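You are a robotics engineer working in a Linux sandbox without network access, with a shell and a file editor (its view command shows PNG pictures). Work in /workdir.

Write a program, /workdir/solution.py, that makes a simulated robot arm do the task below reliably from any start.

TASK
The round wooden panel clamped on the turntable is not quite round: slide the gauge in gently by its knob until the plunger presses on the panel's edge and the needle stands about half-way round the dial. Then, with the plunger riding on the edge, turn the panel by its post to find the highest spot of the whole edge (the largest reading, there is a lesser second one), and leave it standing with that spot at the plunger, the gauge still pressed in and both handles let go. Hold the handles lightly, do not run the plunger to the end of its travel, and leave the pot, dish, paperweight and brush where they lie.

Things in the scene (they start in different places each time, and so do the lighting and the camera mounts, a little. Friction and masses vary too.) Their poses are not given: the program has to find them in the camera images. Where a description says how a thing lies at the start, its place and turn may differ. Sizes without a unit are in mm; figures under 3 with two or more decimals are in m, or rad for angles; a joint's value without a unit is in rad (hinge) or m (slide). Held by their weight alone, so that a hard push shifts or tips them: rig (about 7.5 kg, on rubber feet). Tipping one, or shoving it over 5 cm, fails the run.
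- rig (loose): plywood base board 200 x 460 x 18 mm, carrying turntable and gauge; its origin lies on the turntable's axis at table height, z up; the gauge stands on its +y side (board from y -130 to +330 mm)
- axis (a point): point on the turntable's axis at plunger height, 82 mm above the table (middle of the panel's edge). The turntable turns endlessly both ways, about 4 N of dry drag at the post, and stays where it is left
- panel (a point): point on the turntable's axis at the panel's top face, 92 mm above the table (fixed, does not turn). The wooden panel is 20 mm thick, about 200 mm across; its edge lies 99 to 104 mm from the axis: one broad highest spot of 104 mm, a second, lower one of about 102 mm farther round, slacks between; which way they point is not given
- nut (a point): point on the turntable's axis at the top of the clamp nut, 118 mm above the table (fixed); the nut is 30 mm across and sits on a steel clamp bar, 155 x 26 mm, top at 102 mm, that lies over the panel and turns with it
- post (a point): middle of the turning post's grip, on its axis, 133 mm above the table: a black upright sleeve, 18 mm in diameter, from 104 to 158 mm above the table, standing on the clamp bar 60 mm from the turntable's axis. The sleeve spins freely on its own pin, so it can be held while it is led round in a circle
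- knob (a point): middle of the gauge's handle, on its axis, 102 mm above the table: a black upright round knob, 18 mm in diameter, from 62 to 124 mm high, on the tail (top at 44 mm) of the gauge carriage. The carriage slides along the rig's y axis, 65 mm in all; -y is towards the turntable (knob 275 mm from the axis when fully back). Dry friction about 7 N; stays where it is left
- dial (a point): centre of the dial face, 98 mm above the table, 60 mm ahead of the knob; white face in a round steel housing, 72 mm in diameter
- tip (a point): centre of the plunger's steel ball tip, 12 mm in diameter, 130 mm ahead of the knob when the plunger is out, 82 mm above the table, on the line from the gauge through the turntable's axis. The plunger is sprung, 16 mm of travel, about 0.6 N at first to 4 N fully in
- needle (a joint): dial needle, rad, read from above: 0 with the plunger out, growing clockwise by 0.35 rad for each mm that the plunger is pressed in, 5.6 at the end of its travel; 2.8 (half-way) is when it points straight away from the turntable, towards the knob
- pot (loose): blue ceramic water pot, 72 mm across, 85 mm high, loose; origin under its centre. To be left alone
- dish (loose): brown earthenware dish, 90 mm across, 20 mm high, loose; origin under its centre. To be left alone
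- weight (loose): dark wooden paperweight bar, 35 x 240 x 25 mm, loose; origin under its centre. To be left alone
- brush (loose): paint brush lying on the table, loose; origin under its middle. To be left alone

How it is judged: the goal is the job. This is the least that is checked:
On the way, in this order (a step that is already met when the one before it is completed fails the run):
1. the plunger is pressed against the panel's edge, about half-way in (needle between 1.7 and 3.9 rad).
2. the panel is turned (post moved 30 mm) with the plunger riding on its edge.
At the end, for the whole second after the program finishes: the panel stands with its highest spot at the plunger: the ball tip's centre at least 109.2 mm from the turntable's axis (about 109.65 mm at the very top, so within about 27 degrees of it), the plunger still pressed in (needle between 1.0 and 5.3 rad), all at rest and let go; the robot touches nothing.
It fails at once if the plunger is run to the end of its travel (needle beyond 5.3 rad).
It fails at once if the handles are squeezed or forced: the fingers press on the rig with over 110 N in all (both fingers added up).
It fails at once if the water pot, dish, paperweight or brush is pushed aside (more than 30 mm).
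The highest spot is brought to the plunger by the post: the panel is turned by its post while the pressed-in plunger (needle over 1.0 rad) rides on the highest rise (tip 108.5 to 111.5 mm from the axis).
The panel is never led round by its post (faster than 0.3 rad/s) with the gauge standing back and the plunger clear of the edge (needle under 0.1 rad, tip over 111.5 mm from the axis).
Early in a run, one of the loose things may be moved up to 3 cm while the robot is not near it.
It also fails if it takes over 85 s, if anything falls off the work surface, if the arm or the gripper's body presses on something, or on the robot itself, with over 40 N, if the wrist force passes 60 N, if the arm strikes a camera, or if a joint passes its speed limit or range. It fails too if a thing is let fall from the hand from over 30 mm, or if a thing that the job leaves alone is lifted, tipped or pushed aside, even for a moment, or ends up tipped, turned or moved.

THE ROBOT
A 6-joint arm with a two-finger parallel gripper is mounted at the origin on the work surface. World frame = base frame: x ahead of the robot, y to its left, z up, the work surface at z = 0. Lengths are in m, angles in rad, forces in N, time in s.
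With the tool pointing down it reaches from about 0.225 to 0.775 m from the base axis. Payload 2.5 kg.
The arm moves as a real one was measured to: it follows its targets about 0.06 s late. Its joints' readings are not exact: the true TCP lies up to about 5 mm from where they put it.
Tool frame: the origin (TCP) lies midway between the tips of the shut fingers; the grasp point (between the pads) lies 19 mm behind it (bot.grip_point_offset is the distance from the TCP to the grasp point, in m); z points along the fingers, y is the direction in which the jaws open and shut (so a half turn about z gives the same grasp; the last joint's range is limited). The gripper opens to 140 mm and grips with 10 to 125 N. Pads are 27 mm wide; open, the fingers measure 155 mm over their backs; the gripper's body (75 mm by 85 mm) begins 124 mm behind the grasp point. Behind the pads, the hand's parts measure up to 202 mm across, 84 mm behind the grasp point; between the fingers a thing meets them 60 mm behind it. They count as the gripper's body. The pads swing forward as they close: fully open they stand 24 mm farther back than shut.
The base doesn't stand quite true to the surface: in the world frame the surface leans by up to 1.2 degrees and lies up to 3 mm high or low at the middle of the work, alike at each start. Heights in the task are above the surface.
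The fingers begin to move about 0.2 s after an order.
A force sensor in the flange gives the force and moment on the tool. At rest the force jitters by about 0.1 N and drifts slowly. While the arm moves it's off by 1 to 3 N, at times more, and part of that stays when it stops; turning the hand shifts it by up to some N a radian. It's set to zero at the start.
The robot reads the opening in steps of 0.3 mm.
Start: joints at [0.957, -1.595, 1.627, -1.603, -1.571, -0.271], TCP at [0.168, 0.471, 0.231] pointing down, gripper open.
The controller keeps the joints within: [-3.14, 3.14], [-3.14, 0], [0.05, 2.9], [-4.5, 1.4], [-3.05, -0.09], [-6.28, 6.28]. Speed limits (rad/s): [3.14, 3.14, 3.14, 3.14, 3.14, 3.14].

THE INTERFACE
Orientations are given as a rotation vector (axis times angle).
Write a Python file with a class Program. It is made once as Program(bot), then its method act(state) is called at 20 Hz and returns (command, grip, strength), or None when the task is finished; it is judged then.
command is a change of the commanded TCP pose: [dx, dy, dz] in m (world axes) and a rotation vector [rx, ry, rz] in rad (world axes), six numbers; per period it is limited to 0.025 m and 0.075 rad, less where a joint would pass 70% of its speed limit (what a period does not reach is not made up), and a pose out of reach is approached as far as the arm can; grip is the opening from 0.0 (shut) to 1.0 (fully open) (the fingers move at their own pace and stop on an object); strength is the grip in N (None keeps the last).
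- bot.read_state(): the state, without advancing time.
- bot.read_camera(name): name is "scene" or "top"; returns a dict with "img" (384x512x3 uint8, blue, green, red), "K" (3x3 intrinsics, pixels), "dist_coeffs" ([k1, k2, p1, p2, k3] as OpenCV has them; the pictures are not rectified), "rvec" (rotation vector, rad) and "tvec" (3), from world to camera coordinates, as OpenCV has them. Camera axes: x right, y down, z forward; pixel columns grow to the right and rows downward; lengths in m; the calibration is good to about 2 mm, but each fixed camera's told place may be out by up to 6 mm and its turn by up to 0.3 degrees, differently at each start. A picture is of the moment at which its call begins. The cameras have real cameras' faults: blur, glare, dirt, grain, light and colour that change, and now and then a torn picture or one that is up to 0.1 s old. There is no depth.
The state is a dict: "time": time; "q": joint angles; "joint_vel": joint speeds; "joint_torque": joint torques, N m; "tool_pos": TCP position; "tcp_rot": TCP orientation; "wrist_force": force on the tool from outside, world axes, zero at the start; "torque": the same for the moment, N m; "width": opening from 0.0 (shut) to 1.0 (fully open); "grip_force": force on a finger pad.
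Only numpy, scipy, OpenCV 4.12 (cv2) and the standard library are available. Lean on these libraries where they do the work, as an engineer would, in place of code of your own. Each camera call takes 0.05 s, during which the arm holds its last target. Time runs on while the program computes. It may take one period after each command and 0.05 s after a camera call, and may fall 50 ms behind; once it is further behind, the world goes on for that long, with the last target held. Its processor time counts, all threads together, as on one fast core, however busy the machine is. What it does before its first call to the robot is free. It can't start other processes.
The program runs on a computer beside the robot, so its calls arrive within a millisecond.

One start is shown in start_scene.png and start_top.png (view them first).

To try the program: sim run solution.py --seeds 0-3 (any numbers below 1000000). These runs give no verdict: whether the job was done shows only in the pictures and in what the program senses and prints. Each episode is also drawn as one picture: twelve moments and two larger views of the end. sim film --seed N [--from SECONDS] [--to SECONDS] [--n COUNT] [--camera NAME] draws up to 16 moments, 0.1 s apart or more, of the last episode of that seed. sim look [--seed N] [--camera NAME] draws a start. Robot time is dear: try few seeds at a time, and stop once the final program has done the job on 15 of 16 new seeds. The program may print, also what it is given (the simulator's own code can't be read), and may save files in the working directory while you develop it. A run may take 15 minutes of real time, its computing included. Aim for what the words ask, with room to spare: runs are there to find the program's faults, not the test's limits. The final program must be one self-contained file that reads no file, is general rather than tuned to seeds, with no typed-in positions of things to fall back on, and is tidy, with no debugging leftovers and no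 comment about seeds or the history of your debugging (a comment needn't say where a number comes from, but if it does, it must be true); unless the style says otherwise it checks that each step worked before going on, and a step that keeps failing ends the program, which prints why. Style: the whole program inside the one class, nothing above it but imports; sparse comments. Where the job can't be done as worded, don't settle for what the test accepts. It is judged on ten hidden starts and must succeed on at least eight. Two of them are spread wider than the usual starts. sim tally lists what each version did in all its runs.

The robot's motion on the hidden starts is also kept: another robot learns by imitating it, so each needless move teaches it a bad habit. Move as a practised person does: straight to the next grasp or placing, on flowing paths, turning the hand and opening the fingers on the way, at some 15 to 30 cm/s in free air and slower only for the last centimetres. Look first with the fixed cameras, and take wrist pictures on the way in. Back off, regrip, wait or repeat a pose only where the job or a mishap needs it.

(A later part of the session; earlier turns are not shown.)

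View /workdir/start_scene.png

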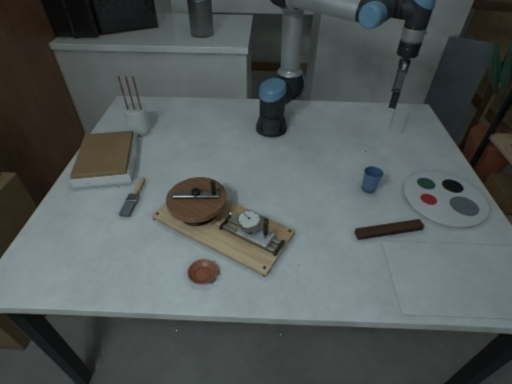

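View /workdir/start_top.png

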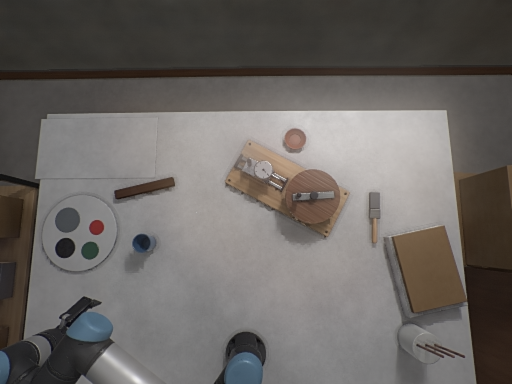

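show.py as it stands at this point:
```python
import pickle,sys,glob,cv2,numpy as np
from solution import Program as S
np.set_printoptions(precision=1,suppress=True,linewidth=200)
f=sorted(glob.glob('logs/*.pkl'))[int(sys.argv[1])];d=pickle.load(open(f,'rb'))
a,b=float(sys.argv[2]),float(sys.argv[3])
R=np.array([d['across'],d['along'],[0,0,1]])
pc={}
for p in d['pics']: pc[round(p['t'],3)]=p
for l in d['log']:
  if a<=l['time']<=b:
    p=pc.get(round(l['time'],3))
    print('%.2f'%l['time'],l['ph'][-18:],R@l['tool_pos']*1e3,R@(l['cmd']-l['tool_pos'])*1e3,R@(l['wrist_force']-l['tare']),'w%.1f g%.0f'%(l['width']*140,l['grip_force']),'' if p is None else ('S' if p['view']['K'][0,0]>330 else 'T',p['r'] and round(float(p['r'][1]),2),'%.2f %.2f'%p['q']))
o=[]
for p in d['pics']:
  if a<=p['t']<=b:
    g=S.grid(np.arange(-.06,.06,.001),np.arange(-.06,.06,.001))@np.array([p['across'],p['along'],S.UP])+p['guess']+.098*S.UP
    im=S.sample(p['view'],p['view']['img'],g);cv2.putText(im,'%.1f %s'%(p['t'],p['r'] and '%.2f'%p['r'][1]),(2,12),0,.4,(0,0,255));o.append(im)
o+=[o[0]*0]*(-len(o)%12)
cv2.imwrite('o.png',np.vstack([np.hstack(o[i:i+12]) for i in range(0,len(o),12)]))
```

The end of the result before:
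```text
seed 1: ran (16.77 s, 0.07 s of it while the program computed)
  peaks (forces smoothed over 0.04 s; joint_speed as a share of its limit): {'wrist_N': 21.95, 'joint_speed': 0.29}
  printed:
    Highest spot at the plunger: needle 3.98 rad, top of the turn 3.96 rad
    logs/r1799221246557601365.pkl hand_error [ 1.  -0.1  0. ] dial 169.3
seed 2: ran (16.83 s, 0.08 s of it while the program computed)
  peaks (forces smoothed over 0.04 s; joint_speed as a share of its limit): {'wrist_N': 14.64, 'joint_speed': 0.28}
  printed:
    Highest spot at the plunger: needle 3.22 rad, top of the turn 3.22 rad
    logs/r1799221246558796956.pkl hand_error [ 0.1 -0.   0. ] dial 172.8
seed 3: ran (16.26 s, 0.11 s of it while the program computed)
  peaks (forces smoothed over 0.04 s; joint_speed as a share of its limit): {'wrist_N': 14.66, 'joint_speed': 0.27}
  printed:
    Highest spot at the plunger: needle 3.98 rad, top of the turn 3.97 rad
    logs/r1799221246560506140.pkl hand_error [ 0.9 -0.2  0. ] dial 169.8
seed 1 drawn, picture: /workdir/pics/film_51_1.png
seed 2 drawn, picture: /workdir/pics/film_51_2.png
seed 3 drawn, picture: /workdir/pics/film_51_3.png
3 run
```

```bash
cd /workdir; python3 show.py -3 1.5 17 | cut -c1-150; cat > plot.py <<'E'
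import pickle,sys,glob,cv2,numpy as np
fs=sorted(glob.glob('logs/*.pkl'))[-int(sys.argv[1]):];o=[]
for f in fs:
    d=pickle.load(open(f,'rb'));im=np.full((260,900,3),255,np.uint8)
    cv2.putText(im,f[-10:-4],(2,12),0,.4,(0,0,0))
    if d['readings']:
        r=np.array(d['readings']);a=np.unwrap(r[:,0]);a0=a[0]
        for y in np.arange(1,5.1,1): cv2.line(im,(0,int(260-y*50)),(440,int(260-y*50)),(220,220,220))
        for i,(x,y) in enumerate(zip(a,r[:,1])):
            c=(255,0,0) if i%2==0 else (0,0,255)
            cv2.circle(im,(int(10+(x-a0)%(2*np.pi)*66),int(260-(y if y==y else .2)*50)),2 if i<=np.argmax(a-a0>6.2) else 3,c,-1 if i<=np.argmax(a-a0>6.2) else 1)
        x=int(10+(a[-1]-a0)%(2*np.pi)*66);cv2.line(im,(x,0),(x,260),(0,160,0))
    L=d['log'];t=np.array([l['time'] for l in L]);P=np.array([l['tool_pos'] for l in L])
    v=np.linalg.norm(np.diff(P,axis=0),axis=1)/np.diff(t);F=np.array([np.linalg.norm(l['wrist_force']-l['tare']) for l in L])
    for y in (10,20,30): cv2.line(im,(450,258-y*8),(900,258-y*8),(220,220,220))
    cv2.polylines(im,[np.c_[450+t[1:]*25,258-v*800].astype(np.int32)],0,(0,0,0));cv2.polylines(im,[np.c_[450+t*25,258-F*8].astype(np.int32)],0,(0,0,255))
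    o.append(im)
o+=[o[0]*0]*(len(o)%2)
cv2.imwrite('p.png',np.vstack([np.hstack(o[i:i+2]) for i in range(0,len(o),2)]))
E
python3 plot.py 3
```

View /workdir/p.png

View /workdir/pics/film_51_1.png

```text
1.52 take_knob/travel [393.7 302.2 216.3] [ 20.5 -15.5  -3.9] [-2.4  4.3  1.9] w55.9 g0 
1.57 take_knob/travel [402.2 295.9 215.1] [ 22.9 -17.6  -5.3] [-0.8  4.3 -0.3] w55.9 g0 
1.62 take_knob/travel [412.9 287.9 212.9] [ 23. -18.  -6.] [-0.3  3.5 -0. ] w55.9 g0 
1.68 take_knob/travel [423.8 279.6 210.2] [ 22.8 -18.1  -6.6] [-0.8  3.5  1.1] w55.9 g0 
1.73 take_knob/travel [434.6 271.1 207.3] [ 22.5 -18.1  -7.3] [-0.3  2.5  0.7] w55.9 g0 
1.77 take_knob/travel [445.3 262.6 204. ] [ 22.1 -18.2  -8.1] [-0.5  3.5  0.6] w55.9 g0 
1.82 take_knob/travel [455.9 254.2 200.4] [ 21.6 -18.2  -9.2] [1.3 4.  2.8] w55.9 g0 
1.88 take_knob/travel [466.2 245.7 196.3] [ 21.  -18.3 -10.4] [1.4 4.1 3.1] w55.9 g0 
1.93 take_knob/travel [476.3 237.1 191.7] [ 19.8 -18.  -11.7] [2.5 3.4 1.9] w55.9 g0 
1.98 take_knob/travel [486.  228.6 186.5] [ 18.  -17.1 -12.8] [1.2 3.6 1.4] w55.9 g0 
2.02 take_knob/travel [495.  220.4 180.7] [ 15.8 -15.9 -13.8] [1.6 2.8 0.4] w55.9 g0 
2.08 take_knob/travel [503.  212.6 174.4] [ 13.3 -14.6 -14.8] [2.7 3.  0.6] w55.9 g0 
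2.12 take_knob/travel [509.9 205.4 167.6] [ 10.6 -13.  -15.6] [0.7 3.9 1.2] w55.9 g0 ('S', -0.0, '0.96 0.27')
2.23 take_knob/travel [516.7 197.  158.2] [  6.6  -9.4 -14. ] [1.7 6.1 3.3] w55.9 g0 
2.27 take_knob/travel [520.2 193.1 153. ] [  4.6  -9.4 -16.5] [2.5 3.6 3.3] w55.9 g0 
2.33 take_knob/travel [523.  188.4 145.4] [  4.1  -6.7 -12.1] [1.9 2.5 1.3] w55.9 g0 ('S', -0.0, '0.96 0.30')
2.42 take_knob/travel [524.8 183.3 135.6] [ 6.1 -3.8 -4.7] [0.1 3.3 1.2] w55.9 g0 
2.48 take_knob/travel [527.1 181.8 133.7] [ 9.5 -5.  -4.3] [-0.   3.2  0.3] w55.9 g0 
2.52 take_knob/travel [530.6 179.7 131.3] [10.2 -4.6 -2.4] [-0.7  4.   1.2] w55.9 g0 
2.58 take_knob/travel [535.6 177.3 129.7] [ 8.1 -3.2 -0.8] [ 1.3  3.8 -0.4] w55.9 g0 
2.62 take_knob/travel [539.9 175.4 129. ] [ 5.5 -1.9 -0.1] [1.7 3.3 1. ] w55.9 g0 
2.67 take_knob/travel [543.1 174.2 128.8] [ 3.5 -1.8 -1.8] [1.9 2.4 0.9] w55.9 g0 
2.73 take_knob/travel [545.2 173.4 128.6] [ 2.2 -2.7 -5.3] [1.1 2.5 1.1] w55.9 g0 
2.77 take_knob/travel [546.6 172.4 127. ] [ 1.2 -3.9 -9.4] [0.4 3.3 2.5] w55.9 g0 
2.83 take_knob/travel [547.5 170.9 123.6] [  0.7  -4.5 -11.5] [1.2 3.1 2.4] w55.9 g0 
2.88 take_knob/travel [548.  168.8 118.5] [  0.4  -4.3 -11.1] [1.  3.8 0.9] w55.9 g0 
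2.92 take_knob/travel [548.2 166.7 113. ] [ 0.3 -3.6 -9.6] [0.3 2.4 0.5] w55.9 g0 
2.98 take_knob/travel [548.3 164.8 108.1] [ 0.3 -2.9 -7.8] [-0.   2.6  0.1] w55.9 g0 
3.02 take_knob/travel [548.4 163.3 104. ] [ 0.3 -2.3 -6. ] [1.9 2.2 1.2] w55.9 g0 
3.08 take_knob/travel [548.4 162.  100.7] [ 0.2 -1.6 -4.2] [0.6 2.5 0.3] w55.9 g0 
3.12 take_knob/travel [548.5 161.1  98.2] [ 0.2 -0.7 -1.9] [1.2 2.6 0.5] w55.9 g0 
3.17 take_knob/grasp [548.6 160.5  96.7] [ 0.1 -0.1 -0.4] [1.5 2.5 0.1] w55.9 g0 
3.23 take_knob/grasp [548.6 160.3  96.2] [0.1 0.1 0.1] [1.6 2.7 0.5] w55.9 g0 
3.27 take_knob/grasp [548.6 160.3  96.2] [0.1 0.1 0.1] [1.5 2.9 0.7] w55.9 g0 
3.33 take_knob/grasp [548.7 160.4  96.3] [0. 0. 0.] [1.  2.9 1.1] w55.9 g0 
3.38 take_knob/grasp [548.7 160.4  96.3] [0. 0. 0.] [0. 0. 0.] w55.9 g0 
3.42 take_knob/grasp [548.7 160.4  96.3] [0. 0. 0.] [ 0.2  0.1 -0. ] w46.0 g0 
3.48 take_knob/grasp [548.7 160.4  96.3] [-0.  0.  0.] [ 0.5 -0.3 -0.1] w33.7 g0 
3.52 take_knob/grasp [550.1 160.5  96.8] [-0.4 -0.1 -0.5] [ 32.4   0.1 -14.7] w21.6 g15 
3.58 take_knob/grasp [549.8 160.5  96.7] [-0.1 -0.1 -0.4] [1.5 2.7 6.6] w16.4 g23 
3.62 press_gauge [549.8 160.5  96.7] [-0.1 -2.6 -0.3] [-0.9  2.1  6. ] w16.4 g23 ('S', -0.04, '0.96 0.28')
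3.73 press_gauge [549.8 160.3  96.8] [-0.1 -7.3 -0.1] [-1.4  8.5  6.9] w16.4 g23 ('S', -0.03, '0.96 0.28')
3.83 press_gauge [549.8 158.2  96.8] [-0.1 -9.6 -0.1] [-1.1 10.7  3.4] w16.4 g23 ('S', 0.0, '0.96 0.28')
3.92 press_gauge [549.8 153.4  96.9] [-0.  -8.9 -0.1] [-0.7  9.4  3.5] w16.4 g23 ('S', 0.01, '0.97 0.29')
4.03 press_gauge [549.8 148.9  96.9] [-0.1 -8.1 -0.1] [-2.2  9.1  2.7] w16.4 g23 ('S', 0.02, '0.96 0.30')
4.12 press_gauge [549.8 144.9  97. ] [-0.1 -7.3 -0.1] [-0.2  8.6  2.4] w16.4 g23 ('S', 0.01, '0.97 0.28')
4.22 press_gauge [549.8 141.3  97. ] [-0.1 -6.5 -0.1] [0.2 8.3 2.2] w16.4 g23 ('S', 0.0, '0.97 0.28')
4.33 press_gauge [549.8 138.2  97. ] [-0.1 -5.8 -0.1] [-0.7  8.8  3.1] w16.4 g23 ('S', -0.02, '0.96 0.31')
4.42 press_gauge [549.8 135.4  97.1] [-0.1 -5.1 -0.1] [-0.5  7.3  3. ] w16.4 g23 ('S', -0.03, '0.97 0.29')
4.53 press_gauge [549.8 133.1  97.1] [-0.1 -4.8 -0.1] [0.8 8.9 2.5] w16.4 g23 ('S', 0.3, '0.95 0.21')
4.62 press_gauge [549.8 131.1  97.1] [-0.1 -4.4 -0.1] [0.6 8.8 3.1] w16.4 g23 ('S', 1.0, '0.96 0.29')
4.72 press_gauge [549.8 129.2  97.1] [-0.1 -3.4 -0.1] [0.2 9.5 2.7] w16.4 g23 ('S', 1.61, '0.97 0.31')
4.83 press_gauge [549.8 127.7  97.1] [-0.1 -2.5 -0.1] [0.8 9.9 2.8] w16.4 g23 ('S', 2.11, '0.97 0.30')
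4.92 press_gauge [549.8 126.9  97.1] [-0.1 -2.  -0. ] [0.5 9.  2.6] w16.4 g23 ('S', 2.37, '0.97 0.32')
5.03 press_gauge [549.8 126.4  97.1] [-0.1 -1.7 -0. ] [0.9 8.7 2.4] w16.4 g23 ('S', 2.54, '0.97 0.31')
5.12 let_go [549.8 126.1  97.1] [-0.1 -1.4 -0. ] [1.1 8.9 2.6] w16.4 g23 ('S', None, '0.84 0.03')
5.22 let_go [549.8 125.9  97.2] [-0.1 -1.2 -0. ] [1.  9.1 2.5] w16.4 g23 
5.28 let_go [549.8 125.9  97.2] [-0.1 -1.2 -0. ] [1.3 9.3 2.8] w16.4 g23 
5.33 let_go [549.8 125.9  97.1] [-0.1 -1.2 -0. ] [0.9 9.1 2.7] w16.4 g23 
5.38 let_go [549.8 125.9  97.2] [-0.1 -1.2 -0. ] [1.  9.1 2.2] w16.4 g23 
5.42 take_post/travel [549.7 125.1  97.2] [-0.  -0.4  2. ] [0. 0. 0.] w26.3 g0 
5.47 take_post/travel [549.6 124.8  97.4] [ 0.1 -0.3  5.8] [-0.2  0.3 -0.7] w38.9 g0 
5.53 take_post/travel [549.5 124.7  99. ] [ 0.2 -0.8 10.1] [ 0.7  0.7 -0.6] w49.0 g0 
5.58 take_post/travel [549.4 124.5 102.6] [ 0.1 -2.  14.4] [ 0.8  0.7 -1.3] w49.9 g0 
5.62 take_post/travel [549.4 123.9 108.2] [-0.1 -4.2 18.3] [-1.1  1.6 -1.4] w49.9 g0 
5.67 take_post/travel [549.2 122.6 115.8] [-0.4 -7.7 21.7] [ 0.6  2.7 -1.6] w49.9 g0 
5.72 take_post/travel [549.  120.  125.1] [ -0.9 -12.7  24.1] [-0.1  3.  -1.7] w49.9 g0 
5.78 take_post/travel [548.7 115.4 135.8] [ -1.4 -17.4  23.9] [-0.2  4.  -1.8] w49.9 g0 
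5.83 take_post/travel [548.1 108.4 147.2] [ -1.9 -21.   21.5] [-0.6  2.6 -0.3] w49.9 g0 
5.88 take_post/travel [547.5  99.4 158. ] [ -2.3 -23.7  18.3] [0.  2.1 0.6] w49.9 g0 
5.92 take_post/travel [546.6  88.9 167.4] [ -2.5 -25.6  15.2] [-1.4  2.5 -1.3] w49.9 g0 
5.97 take_post/travel [545.5  77.3 175.4] [ -2.7 -27.1  12.3] [-2.7 -0.1 -0.1] w49.9 g0 
6.03 take_post/travel [544.4  64.9 181.9] [ -2.8 -28.1   9.5] [ 0.8 -0.1  1. ] w49.9 g0 
6.08 take_post/travel [543.2  51.9 187.1] [ -2.8 -28.8   6.7] [ 0.8 -1.4  2.5] w49.9 g0 
6.12 take_post/travel [541.9  38.5 191. ] [ -2.8 -28.7   3.7] [0.3 1.3 0.4] w49.9 g0 
6.17 take_post/travel [540.7  24.8 193.5] [ -2.7 -27.5   0.6] [-0.5 -0.7  0.7] w49.9 g0 
6.22 take_post/travel [539.5  11.4 194.6] [ -2.6 -25.7  -2.6] [-0.6  0.8  1. ] w49.9 g0 
6.28 take_post/travel [538.3  -1.3 194.3] [ -2.4 -23.3  -6.1] [ 0.  -1.6  0.8] w49.9 g0 
6.33 take_post/travel [537.3 -13.1 192.3] [ -2.1 -19.9 -10. ] [-0.9 -2.  -0.9] w49.9 g0 
6.38 take_post/travel [536.4 -23.5 188.7] [ -1.7 -14.8 -14.1] [-1.6 -1.4  0.1] w49.9 g0 
6.42 take_post/travel [535.6 -32.  183.1] [ -1.1  -7.9 -17. ] [ 1.4 -1.   0.9] w49.9 g0 
6.47 take_post/travel [535.1 -37.6 175.6] [ -0.5  -2.3 -17.6] [ 1.6 -3.6 -1.4] w49.9 g0 
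6.53 take_post/travel [534.7 -40.  167.3] [ -0.2   0.1 -16.4] [ 0.7 -2.7 -0.6] w49.9 g0 
6.58 take_post/travel [534.5 -40.3 159.2] [  0.    0.4 -14.6] [-0.8 -0.5 -0.5] w49.9 g0 
6.62 take_post/travel [534.5 -40.2 151.9] [  0.1   0.3 -12.8] [ 0.9 -0.8 -0.8] w49.9 g0 
6.67 take_post/travel [534.4 -40.  145.4] [  0.1   0.1 -11.1] [-0.7 -1.7 -0.9] w49.9 g0 
6.72 take_post/travel [534.4 -40.  139.7] [ 0.1  0.  -9.3] [ 0.2 -2.2 -0.6] w49.9 g0 
6.78 take_post/travel [534.4 -39.9 134.8] [ 0.1 -0.  -7.6] [-0.4 -0.3 -1.3] w49.9 g0 
6.83 take_post/travel [534.4 -39.9 130.8] [ 0.1 -0.  -5.8] [-0.4 -0.  -1.9] w49.9 g0 
6.88 take_post/travel [534.4 -39.9 127.6] [ 0.1 -0.  -3.6] [ 0.7 -0.6 -1. ] w49.9 g0 
6.92 take_post/grasp [534.4 -39.9 125.3] [ 0.1 -0.  -1.3] [ 0.1 -0.4 -1.4] w49.9 g0 
6.97 take_post/grasp [534.4 -39.9 124.2] [ 0.1 -0.  -0.2] [ 0.3 -0.4 -0.7] w49.9 g0 
7.03 take_post/grasp [534.4 -39.9 123.9] [ 0.1 -0.   0.1] [ 0.8 -0.7 -0.1] w49.9 g0 
7.08 take_post/grasp [534.5 -39.9 123.9] [ 0.1 -0.   0.1] [ 0.9 -0.9  0.1] w49.9 g0 
7.12 take_post/grasp [534.5 -39.9 124. ] [ 0. -0.  0.] [0. 0. 0.] w49.9 g0 
7.17 take_post/grasp [534.5 -39.9 124. ] [ 0. -0.  0.] [ 0.   0.  -0.5] w40.0 g0 
7.22 take_post/grasp [534.5 -39.9 124. ] [0. 0. 0.] [ 0.  -0.2 -0.4] w27.7 g0 
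7.28 take_post/grasp [534.5 -39.9 124. ] [-0.1  0.   0. ] [-3.5  0.1  5.6] w17.0 g20 
7.33 take_post/grasp [534.4 -39.9 124.1] [-0.   0.  -0.1] [-2.1 -0.   2.3] w17.0 g20 
7.38 n_to_highest/crank [534.3 -39.9 124.1] [-2.  -0.6 -0.1] [-1.7  0.   1.8] w17.0 g20 ('S', 2.81, '0.99 0.34')
7.47 n_to_highest/crank [534.1 -40.  124.1] [-5.7 -1.8 -0.1] [2.2 0.8 1. ] w17.0 g20 ('T', 2.7, '0.87 0.10')
7.58 n_to_highest/crank [532.2 -40.5 124.1] [-9.6 -3.9 -0.1] [ 7.3  2.4 -2.2] w17.0 g20 ('S', 2.81, '0.99 0.33')
7.67 n_to_highest/crank [528.1 -42.  124.1] [-12.7  -6.7  -0.2] [ 9.9  3.  -3.3] w17.0 g20 ('T', None, '0.82 0.02')
7.78 n_to_highest/crank [522.2 -44.7 124.2] [-13.3  -9.2  -0.2] [10.5  5.6 -2.1] w17.0 g20 ('S', 2.85, '0.95 0.23')
7.88 n_to_highest/crank [515.1 -49.1 124.2] [-12.  -11.   -0.3] [ 9.5  7.4 -2.5] w17.0 g20 ('T', 2.99, '0.96 0.23')
7.97 n_to_highest/crank [508.6 -54.4 124.2] [-10.3 -12.5  -0.3] [9.  8.5 0. ] w17.0 g20 ('S', 3.08, '0.97 0.31')
8.07 n_to_highest/crank [503.  -60.6 124.2] [ -8.5 -13.8  -0.3] [ 5.3 11.   1.7] w17.0 g20 ('T', 3.13, '0.97 0.26')
8.18 n_to_highest/crank [498.2 -67.5 124.3] [ -6.5 -14.8  -0.3] [ 4.9 10.7  3.6] w17.0 g20 ('S', 3.23, '0.97 0.31')
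8.28 n_to_highest/crank [494.5 -75.  124.4] [ -4.5 -15.6  -0.3] [ 1.5 11.   5.3] w17.0 g20 ('T', 3.27, '0.98 0.29')
8.38 n_to_highest/crank [491.9 -82.9 124.4] [ -2.2 -16.   -0.1] [ 0.5 11.6  7.2] w17.0 g20 ('S', 3.32, '0.97 0.32')
8.47 n_to_highest/crank [490.3 -91.2 124.5] [  0.  -16.1  -0.1] [-0.3 12.1  5. ] w17.0 g20 ('T', 3.32, '0.98 0.27')
8.57 n_to_highest/crank [489.9 -99.6 124.6] [  2.3 -15.9  -0.1] [-1.6 11.6  4.4] w17.0 g20 ('S', 3.36, '0.97 0.33')
8.68 n_to_highest/crank [ 490.7 -107.9  124.6] [  4.5 -15.4   0. ] [-4.  10.9  4.7] w17.0 g20 ('T', 3.35, '0.98 0.28')
8.78 n_to_highest/crank [ 492.7 -116.   124.7] [  6.6 -14.6   0.1] [-4.7 11.5  5. ] w17.0 g20 ('S', 3.34, '0.96 0.35')
8.88 n_to_highest/crank [ 495.7 -123.8  124.8] [  8.6 -13.6   0.1] [-6.7 10.3  5.5] w17.0 g20 ('T', 3.28, '0.97 0.26')
8.97 n_to_highest/crank [ 499.8 -131.   124.8] [ 10.4 -12.2   0.2] [-8.5 10.1  4.1] w16.7 g20 ('S', 3.28, '0.97 0.32')
9.07 n_to_highest/crank [ 504.9 -137.6  124.9] [ 12.1 -10.7   0.2] [-8.9  8.3  4.1] w16.7 g20 ('T', 3.18, '0.98 0.30')
9.18 n_to_highest/crank [ 510.9 -143.4  124.9] [13.4 -8.9  0.3] [-9.3  8.2  4.4] w16.7 g20 ('S', 3.12, '0.96 0.29')
9.28 n_to_highest/crank [ 517.6 -148.4  124.9] [14.6 -7.   0.3] [-11.3   7.8   3.1] w16.7 g20 ('T', 3.02, '0.98 0.29')
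9.38 n_to_highest/crank [ 524.9 -152.3  125. ] [15.4 -5.   0.3] [-12.    4.4   3.2] w16.7 g20 ('S', 2.88, '0.93 0.18')
9.47 n_to_highest/crank [ 532.8 -155.2  125. ] [16.  -2.8  0.3] [-12.    4.1   2.8] w16.7 g20 ('T', 2.87, '0.94 0.24')
9.57 n_to_highest/crank [ 540.9 -157.   125. ] [16.2 -0.4  0.4] [-12.3   4.5   3.7] w16.7 g20 ('S', 3.03, '0.95 0.26')
9.68 n_to_highest/crank [ 549.2 -157.6  125. ] [16.1  1.9  0.4] [-11.9   1.4   1.2] w16.7 g20 ('T', 3.17, '0.97 0.27')
9.78 n_to_highest/crank [ 557.5 -157.1  125. ] [15.8  4.1  0.4] [-14.2  -1.7   1.4] w16.7 g20 ('S', 3.37, '0.97 0.34')
9.88 n_to_highest/crank [ 565.6 -155.4  124.9] [15.1  6.3  0.4] [-12.7  -3.1  -0.1] w16.7 g20 ('T', 3.5, '0.89 0.15')
9.97 n_to_highest/crank [ 573.5 -152.6  124.9] [14.   8.4  0.4] [-12.1  -5.1  -2.1] w16.7 g20 ('S', 3.65, '0.97 0.30')
10.07 n_to_highest/crank [ 580.9 -148.8  124.9] [12.7 10.3  0.5] [-9.2 -7.1 -1.8] w16.7 g20 ('T', 3.73, '0.97 0.27')
10.18 n_to_highest/crank [ 587.7 -144.   124.9] [11.2 12.   0.5] [-7.7 -8.1 -2.6] w16.7 g20 ('S', 3.88, '0.97 0.30')
10.28 n_to_highest/crank [ 593.8 -138.2  124.9] [ 9.4 13.5  0.4] [ -6.4 -11.3  -4.2] w16.7 g19 ('T', 3.91, '0.97 0.26')
10.38 n_to_highest/crank [ 599.1 -131.7  124.8] [ 7.4 14.7  0.3] [ -3.8 -11.5  -5.3] w16.7 g19 ('S', 3.98, '0.97 0.34')
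10.47 n_to_highest/crank [ 603.4 -124.4  124.8] [ 5.2 15.5  0.2] [ -1.  -11.5  -6.2] w16.7 g19 ('T', 3.96, '0.97 0.26')
10.57 n_to_highest/crank [ 606.7 -116.6  124.7] [ 2.9 16.1  0. ] [  0.5 -12.   -7.3] w17.0 g19 ('S', 3.98, '0.96 0.30')
10.68 n_to_highest/crank [ 608.8 -108.4  124.6] [ 0.6 16.3 -0. ] [  1.8 -12.3  -6. ] w17.0 g19 ('T', 3.91, '0.97 0.26')
10.78 n_to_highest/crank [ 609.8 -100.   124.5] [-1.7 16.1 -0.1] [  3.3 -10.5  -5. ] w17.0 g19 ('S', 3.87, '0.96 0.29')
10.88 n_to_highest/crank [609.5 -91.5 124.4] [-3.9 15.7 -0. ] [  5.9 -10.   -5.2] w17.0 g19 ('T', 3.76, '0.97 0.27')
10.97 n_to_highest/crank [608.1 -83.2 124.3] [-6.  14.9 -0.1] [ 7.6 -9.1 -4.2] w17.0 g19 ('S', 3.64, '0.97 0.30')
11.07 n_to_highest/crank [605.5 -75.1 124.2] [-8.1 13.9 -0.1] [ 7.1 -8.1 -4.2] w17.0 g19 ('T', 3.59, '0.96 0.22')
11.18 n_to_highest/crank [601.8 -67.5 124.2] [-10.   12.5  -0.1] [ 8.4 -7.7 -4.2] w17.0 g19 ('S', 3.37, '0.97 0.32')
11.28 n_to_highest/crank [597.1 -60.5 124.1] [-11.6  11.   -0.2] [ 9.4 -6.  -5.1] w17.0 g19 ('T', 3.15, '0.98 0.29')
11.38 n_to_highest/crank [591.4 -54.3 124.1] [-13.    9.3  -0.2] [11.1 -4.5 -4.3] w17.0 g20 ('S', 3.0, '0.95 0.20')
11.47 n_to_highest/crank [585. -49. 124.] [-14.2   7.5  -0.3] [11.4 -5.  -4.9] w17.0 g20 ('T', 2.86, '0.88 0.10')
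11.57 n_to_highest/crank [577.9 -44.6 124. ] [-15.2   5.4  -0.4] [10.7 -3.1 -4.2] w17.0 g20 ('S', 2.55, '0.96 0.33')
11.68 n_to_highest/crank [570.2 -41.2 124. ] [-15.8   3.3  -0.4] [10.8 -2.8 -4. ] w17.0 g20 ('T', 2.39, '0.98 0.28')
11.78 n_to_highest/crank [562.2 -39.1 124. ] [-16.2   1.2  -0.5] [11.2 -0.8 -3.3] w17.0 g20 ('S', 2.36, '0.98 0.31')
11.88 n_to_highest/crank [553.9 -37.9 124. ] [-14.2  -0.6  -0.5] [11.2  0.3 -1.7] w17.0 g20 ('T', 2.49, '0.97 0.28')
11.97 n_to_highest/crank [545.9 -37.9 124. ] [-10.2  -1.5  -0.5] [ 9.6 -0.1 -0.7] w17.0 g20 ('S', 2.55, '0.96 0.33')
12.07 n_to_highest/crank [539.9 -38.6 124. ] [-6.2 -1.3 -0.4] [ 8.   1.7 -0.9] w17.0 g20 ('T', 2.69, '0.98 0.33')
12.18 n_to_highest/crank [536.  -39.4 123.9] [-2.4 -0.5 -0.4] [5.3 1.7 0.3] w17.0 g20 ('S', 2.84, '0.92 0.18')
12.28 n_to_highest/crank [534.3 -39.9 124. ] [ 1.4  0.5 -0.5] [3.4 1.4 1.9] w17.0 g20 ('T', 2.7, '0.95 0.24')
12.38 n_to_highest/crank [534.5 -39.8 124. ] [ 5.3  1.2 -0.4] [-0.4  0.4  3.3] w17.0 g20 ('S', 2.8, '0.99 0.33')
12.47 n_to_highest/crank [536.  -39.4 123.8] [10.   1.6  0. ] [-9.8 -0.3  8.5] w16.7 g21 ('T', 2.68, '0.98 0.28')
12.57 n_to_highest/crank [540.3 -38.5 123.8] [14.1  0.6  0.2] [-11.3   0.5   7.2] w16.7 g20 ('S', None, '0.84 0.03')
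12.68 n_to_highest/crank [546.7 -37.8 123.9] [16.1 -1.3  0.3] [-13.1   1.4   5.8] w16.7 g20 ('T', 2.65, '0.92 0.18')
12.78 n_to_highest/crank [554.9 -37.9 123.9] [15.8 -3.6  0.3] [-13.1   1.9   3. ] w16.7 g20 ('S', 2.52, '0.97 0.31')
12.88 n_to_highest/crank [563.2 -39.1 123.9] [15.2 -5.8  0.3] [-11.7   3.9   1.4] w16.7 g20 ('T', 2.36, '0.98 0.29')
12.97 n_to_highest/crank [571.2 -41.6 123.9] [14.3 -7.9  0.3] [-10.7   5.3   2.2] w16.7 g20 ('S', 2.35, '0.97 0.34')
13.07 n_to_highest/crank [578.8 -45.1 123.9] [13.  -9.8  0.3] [-10.9   7.9   1. ] w16.7 g20 ('T', 2.56, '0.96 0.25')
13.18 n_to_highest/crank [585.9 -49.6 123.9] [ 11.5 -11.6   0.3] [-9.9  9.   1.4] w16.7 g20 ('S', 2.81, '0.98 0.34')
13.28 n_to_highest/crank [592.3 -55.1 123.9] [  9.8 -13.1   0.3] [-6.9 10.4  0.6] w16.7 g20 ('T', 2.89, '0.95 0.22')
13.38 n_to_highest/crank [597.8 -61.4 124. ] [  7.9 -14.4   0.3] [-6.  10.8  0.9] w16.7 g20 ('S', 3.17, '0.96 0.27')
13.47 n_to_highest/crank [602.4 -68.5 124. ] [  5.8 -15.3   0.2] [-5.  10.9  1. ] w16.7 g20 ('T', 3.31, '0.97 0.24')
13.57 n_to_highest/crank [606.  -76.1 124.1] [  3.6 -15.9   0.1] [-3.5 10.5  0.4] w16.7 g20 ('S', 3.5, '0.97 0.31')
13.68 n_to_highest/crank [608.4 -84.2 124.2] [  1.3 -16.3   0. ] [-1.  11.1  0.8] w16.7 g20 ('T', 3.61, '0.97 0.26')
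13.78 n_to_highest/crank [609.7 -92.5 124.3] [ -0.9 -16.3  -0. ] [ 1.2 11.   0.2] w17.0 g20 ('S', 3.75, '0.97 0.32')
13.88 n_to_highest/crank [ 609.9 -101.   124.3] [ -2.8 -14.7  -0.1] [ 2.2 11.1  0.9] w17.0 g20 ('T', 3.82, '0.97 0.25')
13.97 n_to_highest/crank [ 608.9 -109.2  124.4] [ -3.8 -11.9  -0.2] [2.9 9.7 2.1] w17.0 g20 ('S', 3.91, '0.97 0.29')
14.07 n_to_highest/crank [ 607.2 -115.9  124.4] [-3.9 -9.2 -0.2] [3.  8.6 1.9] w17.0 g20 ('T', 3.93, '0.97 0.26')
14.18 n_to_highest/crank [ 605.2 -121.2  124.5] [-3.2 -6.2 -0.2] [3.7 7.3 2.7] w17.0 g20 ('S', 3.97, '0.97 0.32')
14.28 n_to_highest/crank [ 603.5 -125.   124.5] [-1.8 -3.1 -0.2] [2.  5.6 2.3] w17.0 g20 ('T', 3.94, '0.96 0.26')
14.38 n_to_highest/crank [ 602.4 -127.   124.6] [-0.9 -1.2 -0.3] [1.3 4.2 1.8] w17.0 g20 ('S', 3.98, '0.97 0.34')
14.47 aw/back_off/let_go [ 602.  -127.6  124.6] [-0.5 -0.7 -0.3] [1.5 4.3 1. ] w17.0 g20 
14.53 aw/back_off/let_go [ 601.9 -127.7  124.6] [-0.4 -0.6 -0.3] [1.2 4.1 1.1] w17.0 g20 
14.57 aw/back_off/let_go [ 601.9 -127.8  124.6] [-0.4 -0.5 -0.3] [1.7 4.3 1.2] w17.0 g20 
14.62 aw/back_off/let_go [ 601.9 -127.7  124.6] [-0.4 -0.5 -0.3] [1.7 4.1 1. ] w17.0 g20 
14.68 aw/back_off/let_go [ 601.9 -127.7  124.6] [-0.4 -0.5 -0.3] [1.8 4.1 0.9] w17.0 g20 
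14.72 aw/back_off/travel [ 601.6 -128.1  124.4] [-0.1 -0.2  1.9] [0. 0. 0.] w26.9 g0 
14.78 aw/back_off/travel [ 601.4 -128.2  124.5] [ 0.1 -0.1  5.8] [ 0.5  0.1 -1.3] w39.2 g0 
14.82 aw/back_off/travel [ 601.3 -128.1  126.1] [ 0.2 -0.1 10.2] [ 0.6  0.  -0.7] w49.3 g0 
14.88 aw/back_off/travel [ 601.2 -128.2  129.8] [ 0.3 -0.1 14.5] [ 0.4 -0.1 -0.7] w49.9 g0 
14.93 aw/back_off/travel [ 601.2 -128.1  135.5] [ 0.3 -0.1 17.1] [-0.4 -0.5 -1.1] w49.9 g0 
14.97 aw/back_off/travel [ 601.3 -128.2  143. ] [ 0.2 -0.1 17.1] [ 0.8 -0.5 -0.4] w49.9 g0 
15.03 aw/back_off/travel [ 601.5 -128.2  151.2] [ 0.  -0.  15.5] [ 0.4 -1.6  0.3] w49.9 g0 
15.07 aw/back_off/travel [ 601.6 -128.3  159. ] [-0.1  0.  13.6] [ 1.3 -0.5  1.2] w49.9 g0 
15.12 aw/back_off/travel [ 601.6 -128.3  165.9] [-0.1  0.  11.8] [-0.4 -0.4  1. ] w49.9 g0 
15.18 aw/back_off/travel [ 601.6 -128.3  172. ] [-0.1  0.  10.1] [ 0.6 -0.2 -0.5] w49.9 g0 
15.22 aw/back_off/travel [ 601.6 -128.3  177.2] [-0.1  0.   8.3] [-0.2  0.1 -1.1] w49.9 g0 
15.28 aw/back_off/travel [ 601.6 -128.3  181.6] [-0.1  0.   6.5] [-0.8  0.9 -0.4] w49.9 g0 
15.32 aw/back_off/travel [ 601.6 -128.3  185.1] [-0.1  0.   4.7] [ 0.5 -0.5 -0.5] w49.9 g0 
15.38 aw/back_off/travel [ 601.6 -128.3  187.8] [-0.1  0.1  2.2] [ 1.1 -1.   0.5] w49.9 g0 
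15.43 withdraw [ 601.6 -128.3  189.6] [-0.1  0.1  0.4] [ 0.6 -0.6  1.5] w49.9 g0 
15.47  [ 601.6 -128.3  190.1] [-0.1  0.1 -0.1] [ 0.5 -0.6  0.5] w49.9 g0
```

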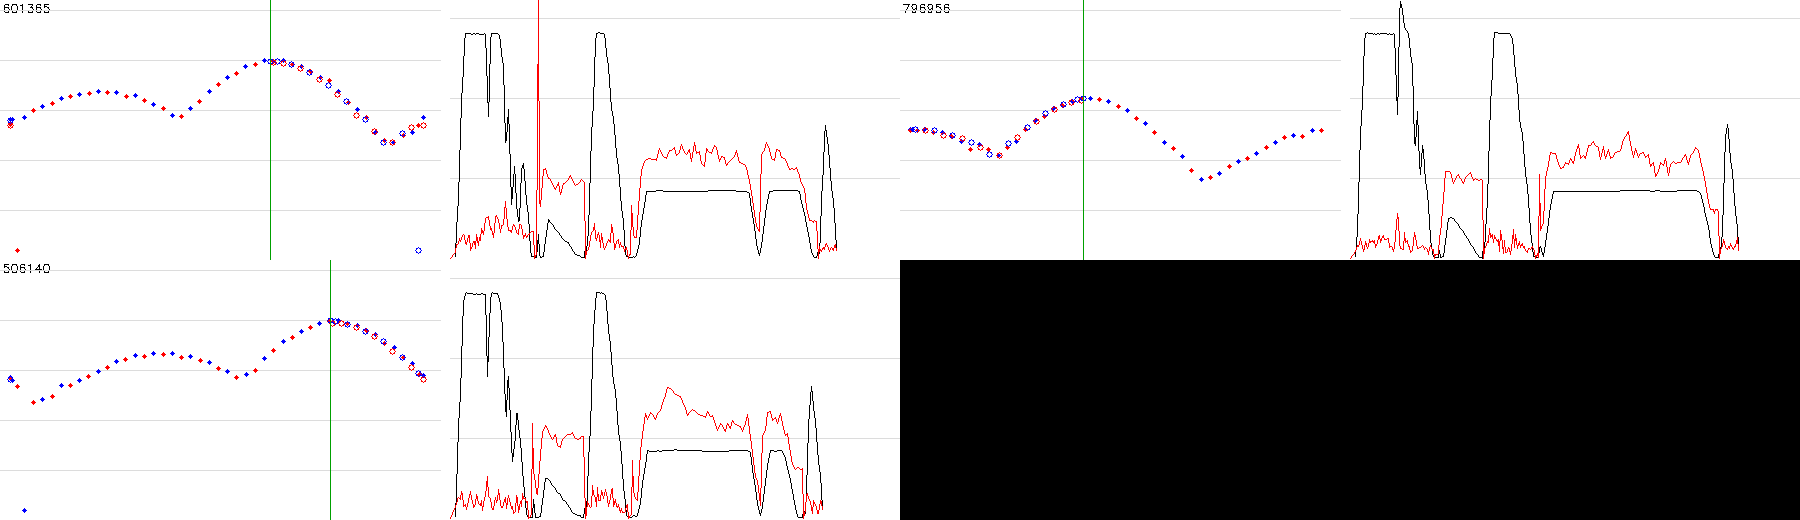

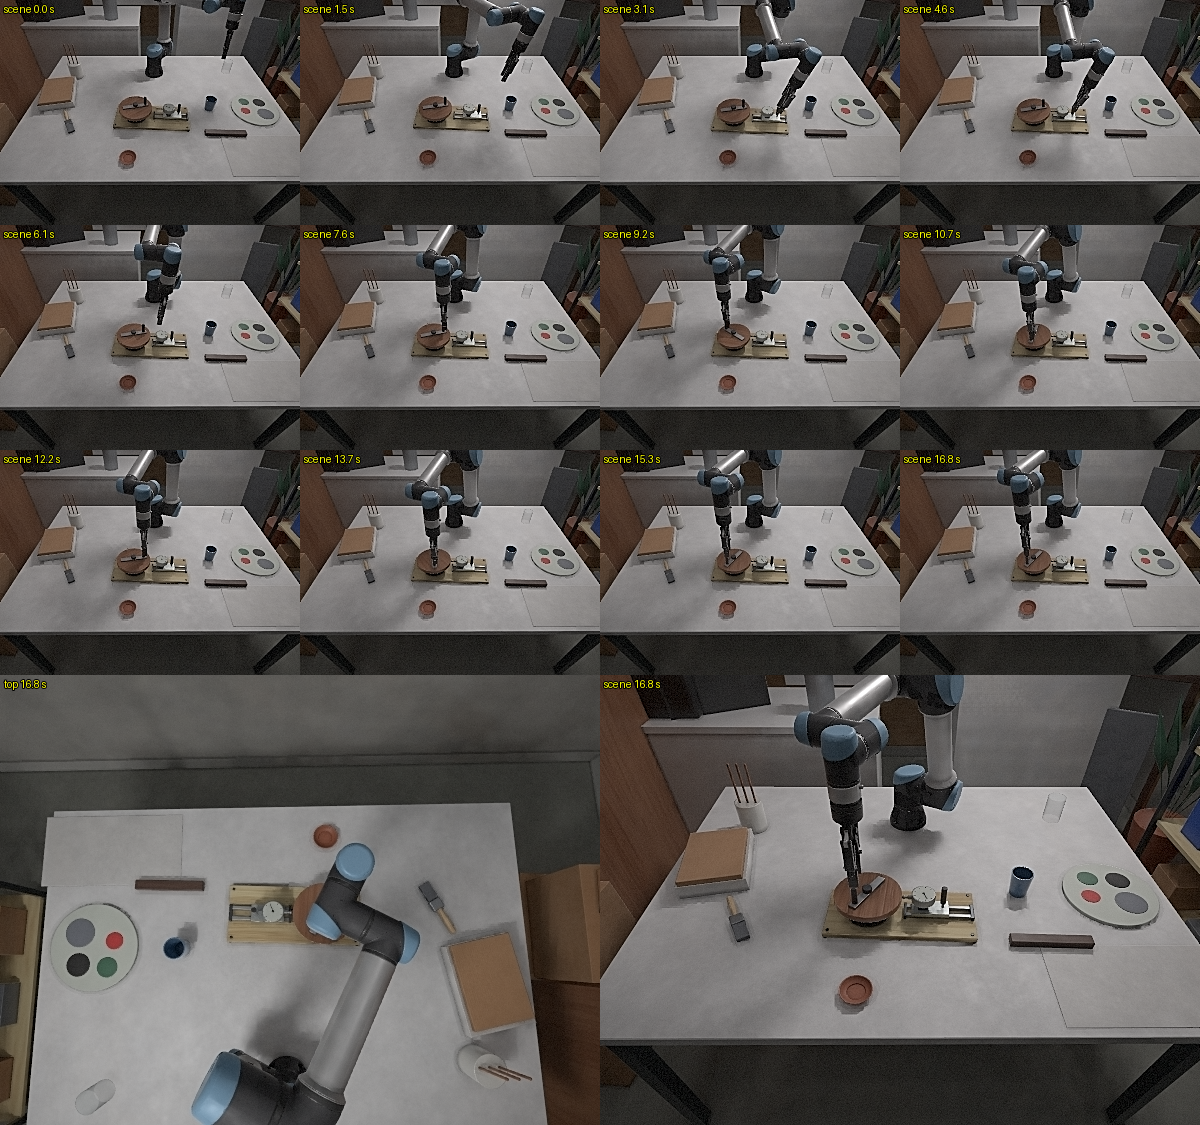

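```bash
cd /workdir; rm w/*; cat solution.py > watch.py; cat >> watch.py <<'E'

import pickle,time
_P=Program
class Program(_P):
    def follow_rig(s):
        a=s.axis; r=super().follow_rig()
        if not r or np.linalg.norm(a-s.axis)>0: print('%.2f'%s.state['time'],r,((s.axis-a)*1e3).round(),'tcp z %.0f'%(s.state['tool_pos'][2]*1e3),'to axis %.0f'%(1e3*np.linalg.norm(s.state['tool_pos']-a)))
        return r
    def grasp(s):
        print('arrived %.2f'%s.state['time'])
        while s.state['time']<5:
            s.follow_rig(); yield s.command(s.pos)
        g=s.pos+[0,0,.07]
        yield from s.travel([(g+s.pos)/2],g,s.rot,s.opening)
        print('raised %.2f'%s.state['time'])
        while s.state['time']<6.5:
            s.follow_rig(); yield s.command(s.pos)
        yield None
E
sim run watch.py --seeds 0,4,5,6,7,10,11,12 | grep -v drawn
```

```text
seed 0: ran (7.84 s, 0.09 s of it while the program computed)
  peaks (forces smoothed over 0.04 s; joint_speed as a share of its limit): {'wrist_N': 3.41, 'joint_speed': 0.28}
  printed:
    arrived 2.64
    3.04 True [  3. -16.   0.] tcp z 96 to axis 279
    raised 5.74
seed 4: stopped at 2.78 s: the force at the wrist passed 60 N (2.78 s, 0.08 s of it while the program computed)
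  peaks (forces smoothed over 0.04 s; joint_speed as a share of its limit): {'wrist_N': 61.92, 'joint_speed': 0.18}
seed 5: ran (7.82 s, 0.07 s of it while the program computed)
  peaks (forces smoothed over 0.04 s; joint_speed as a share of its limit): {'wrist_N': 3.36, 'joint_speed': 0.33}
  printed:
    arrived 2.32
    3.72 True [-26.  11.   0.] tcp z 96 to axis 281
    4.22 True [-1.  1.  0.] tcp z 96 to axis 264
    raised 5.72
seed 6: stopped at 2.97 s: the force at the wrist passed 60 N (2.97 s, 0.07 s of it while the program computed)
  peaks (forces smoothed over 0.04 s; joint_speed as a share of its limit): {'wrist_N': 60.43, 'joint_speed': 0.23}
seed 7: ran (7.86 s, 0.06 s of it while the program computed)
  peaks (forces smoothed over 0.04 s; joint_speed as a share of its limit): {'wrist_N': 3.79, 'joint_speed': 0.22}
  printed:
    arrived 2.56
    2.86 True [-14.  -8.   0.] tcp z 96 to axis 288
    raised 5.76
seed 10: ran (7.82 s, 0.12 s of it while the program computed)
  peaks (forces smoothed over 0.04 s; joint_speed as a share of its limit): {'wrist_N': 3.84, 'joint_speed': 0.19}
  printed:
    arrived 3.32
    3.32 True [  6. -21.   0.] tcp z 97 to axis 279
    raised 5.72
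seed 11: ran (7.81 s, 0.06 s of it while the program computed)
  peaks (forces smoothed over 0.04 s; joint_speed as a share of its limit): {'wrist_N': 3.51, 'joint_speed': 0.25}
  printed:
    arrived 2.51
    2.91 True [-9. 25.  0.] tcp z 96 to axis 287
    raised 5.71
seed 12: ran (7.81 s, 0.06 s of it while the program computed)
  peaks (forces smoothed over 0.04 s; joint_speed as a share of its limit): {'wrist_N': 4.09, 'joint_speed': 0.19}
  printed:
    2.31 True [-13.   9.   0.] tcp z 148 to axis 316
    arrived 3.11
    raised 5.71
8 run
```

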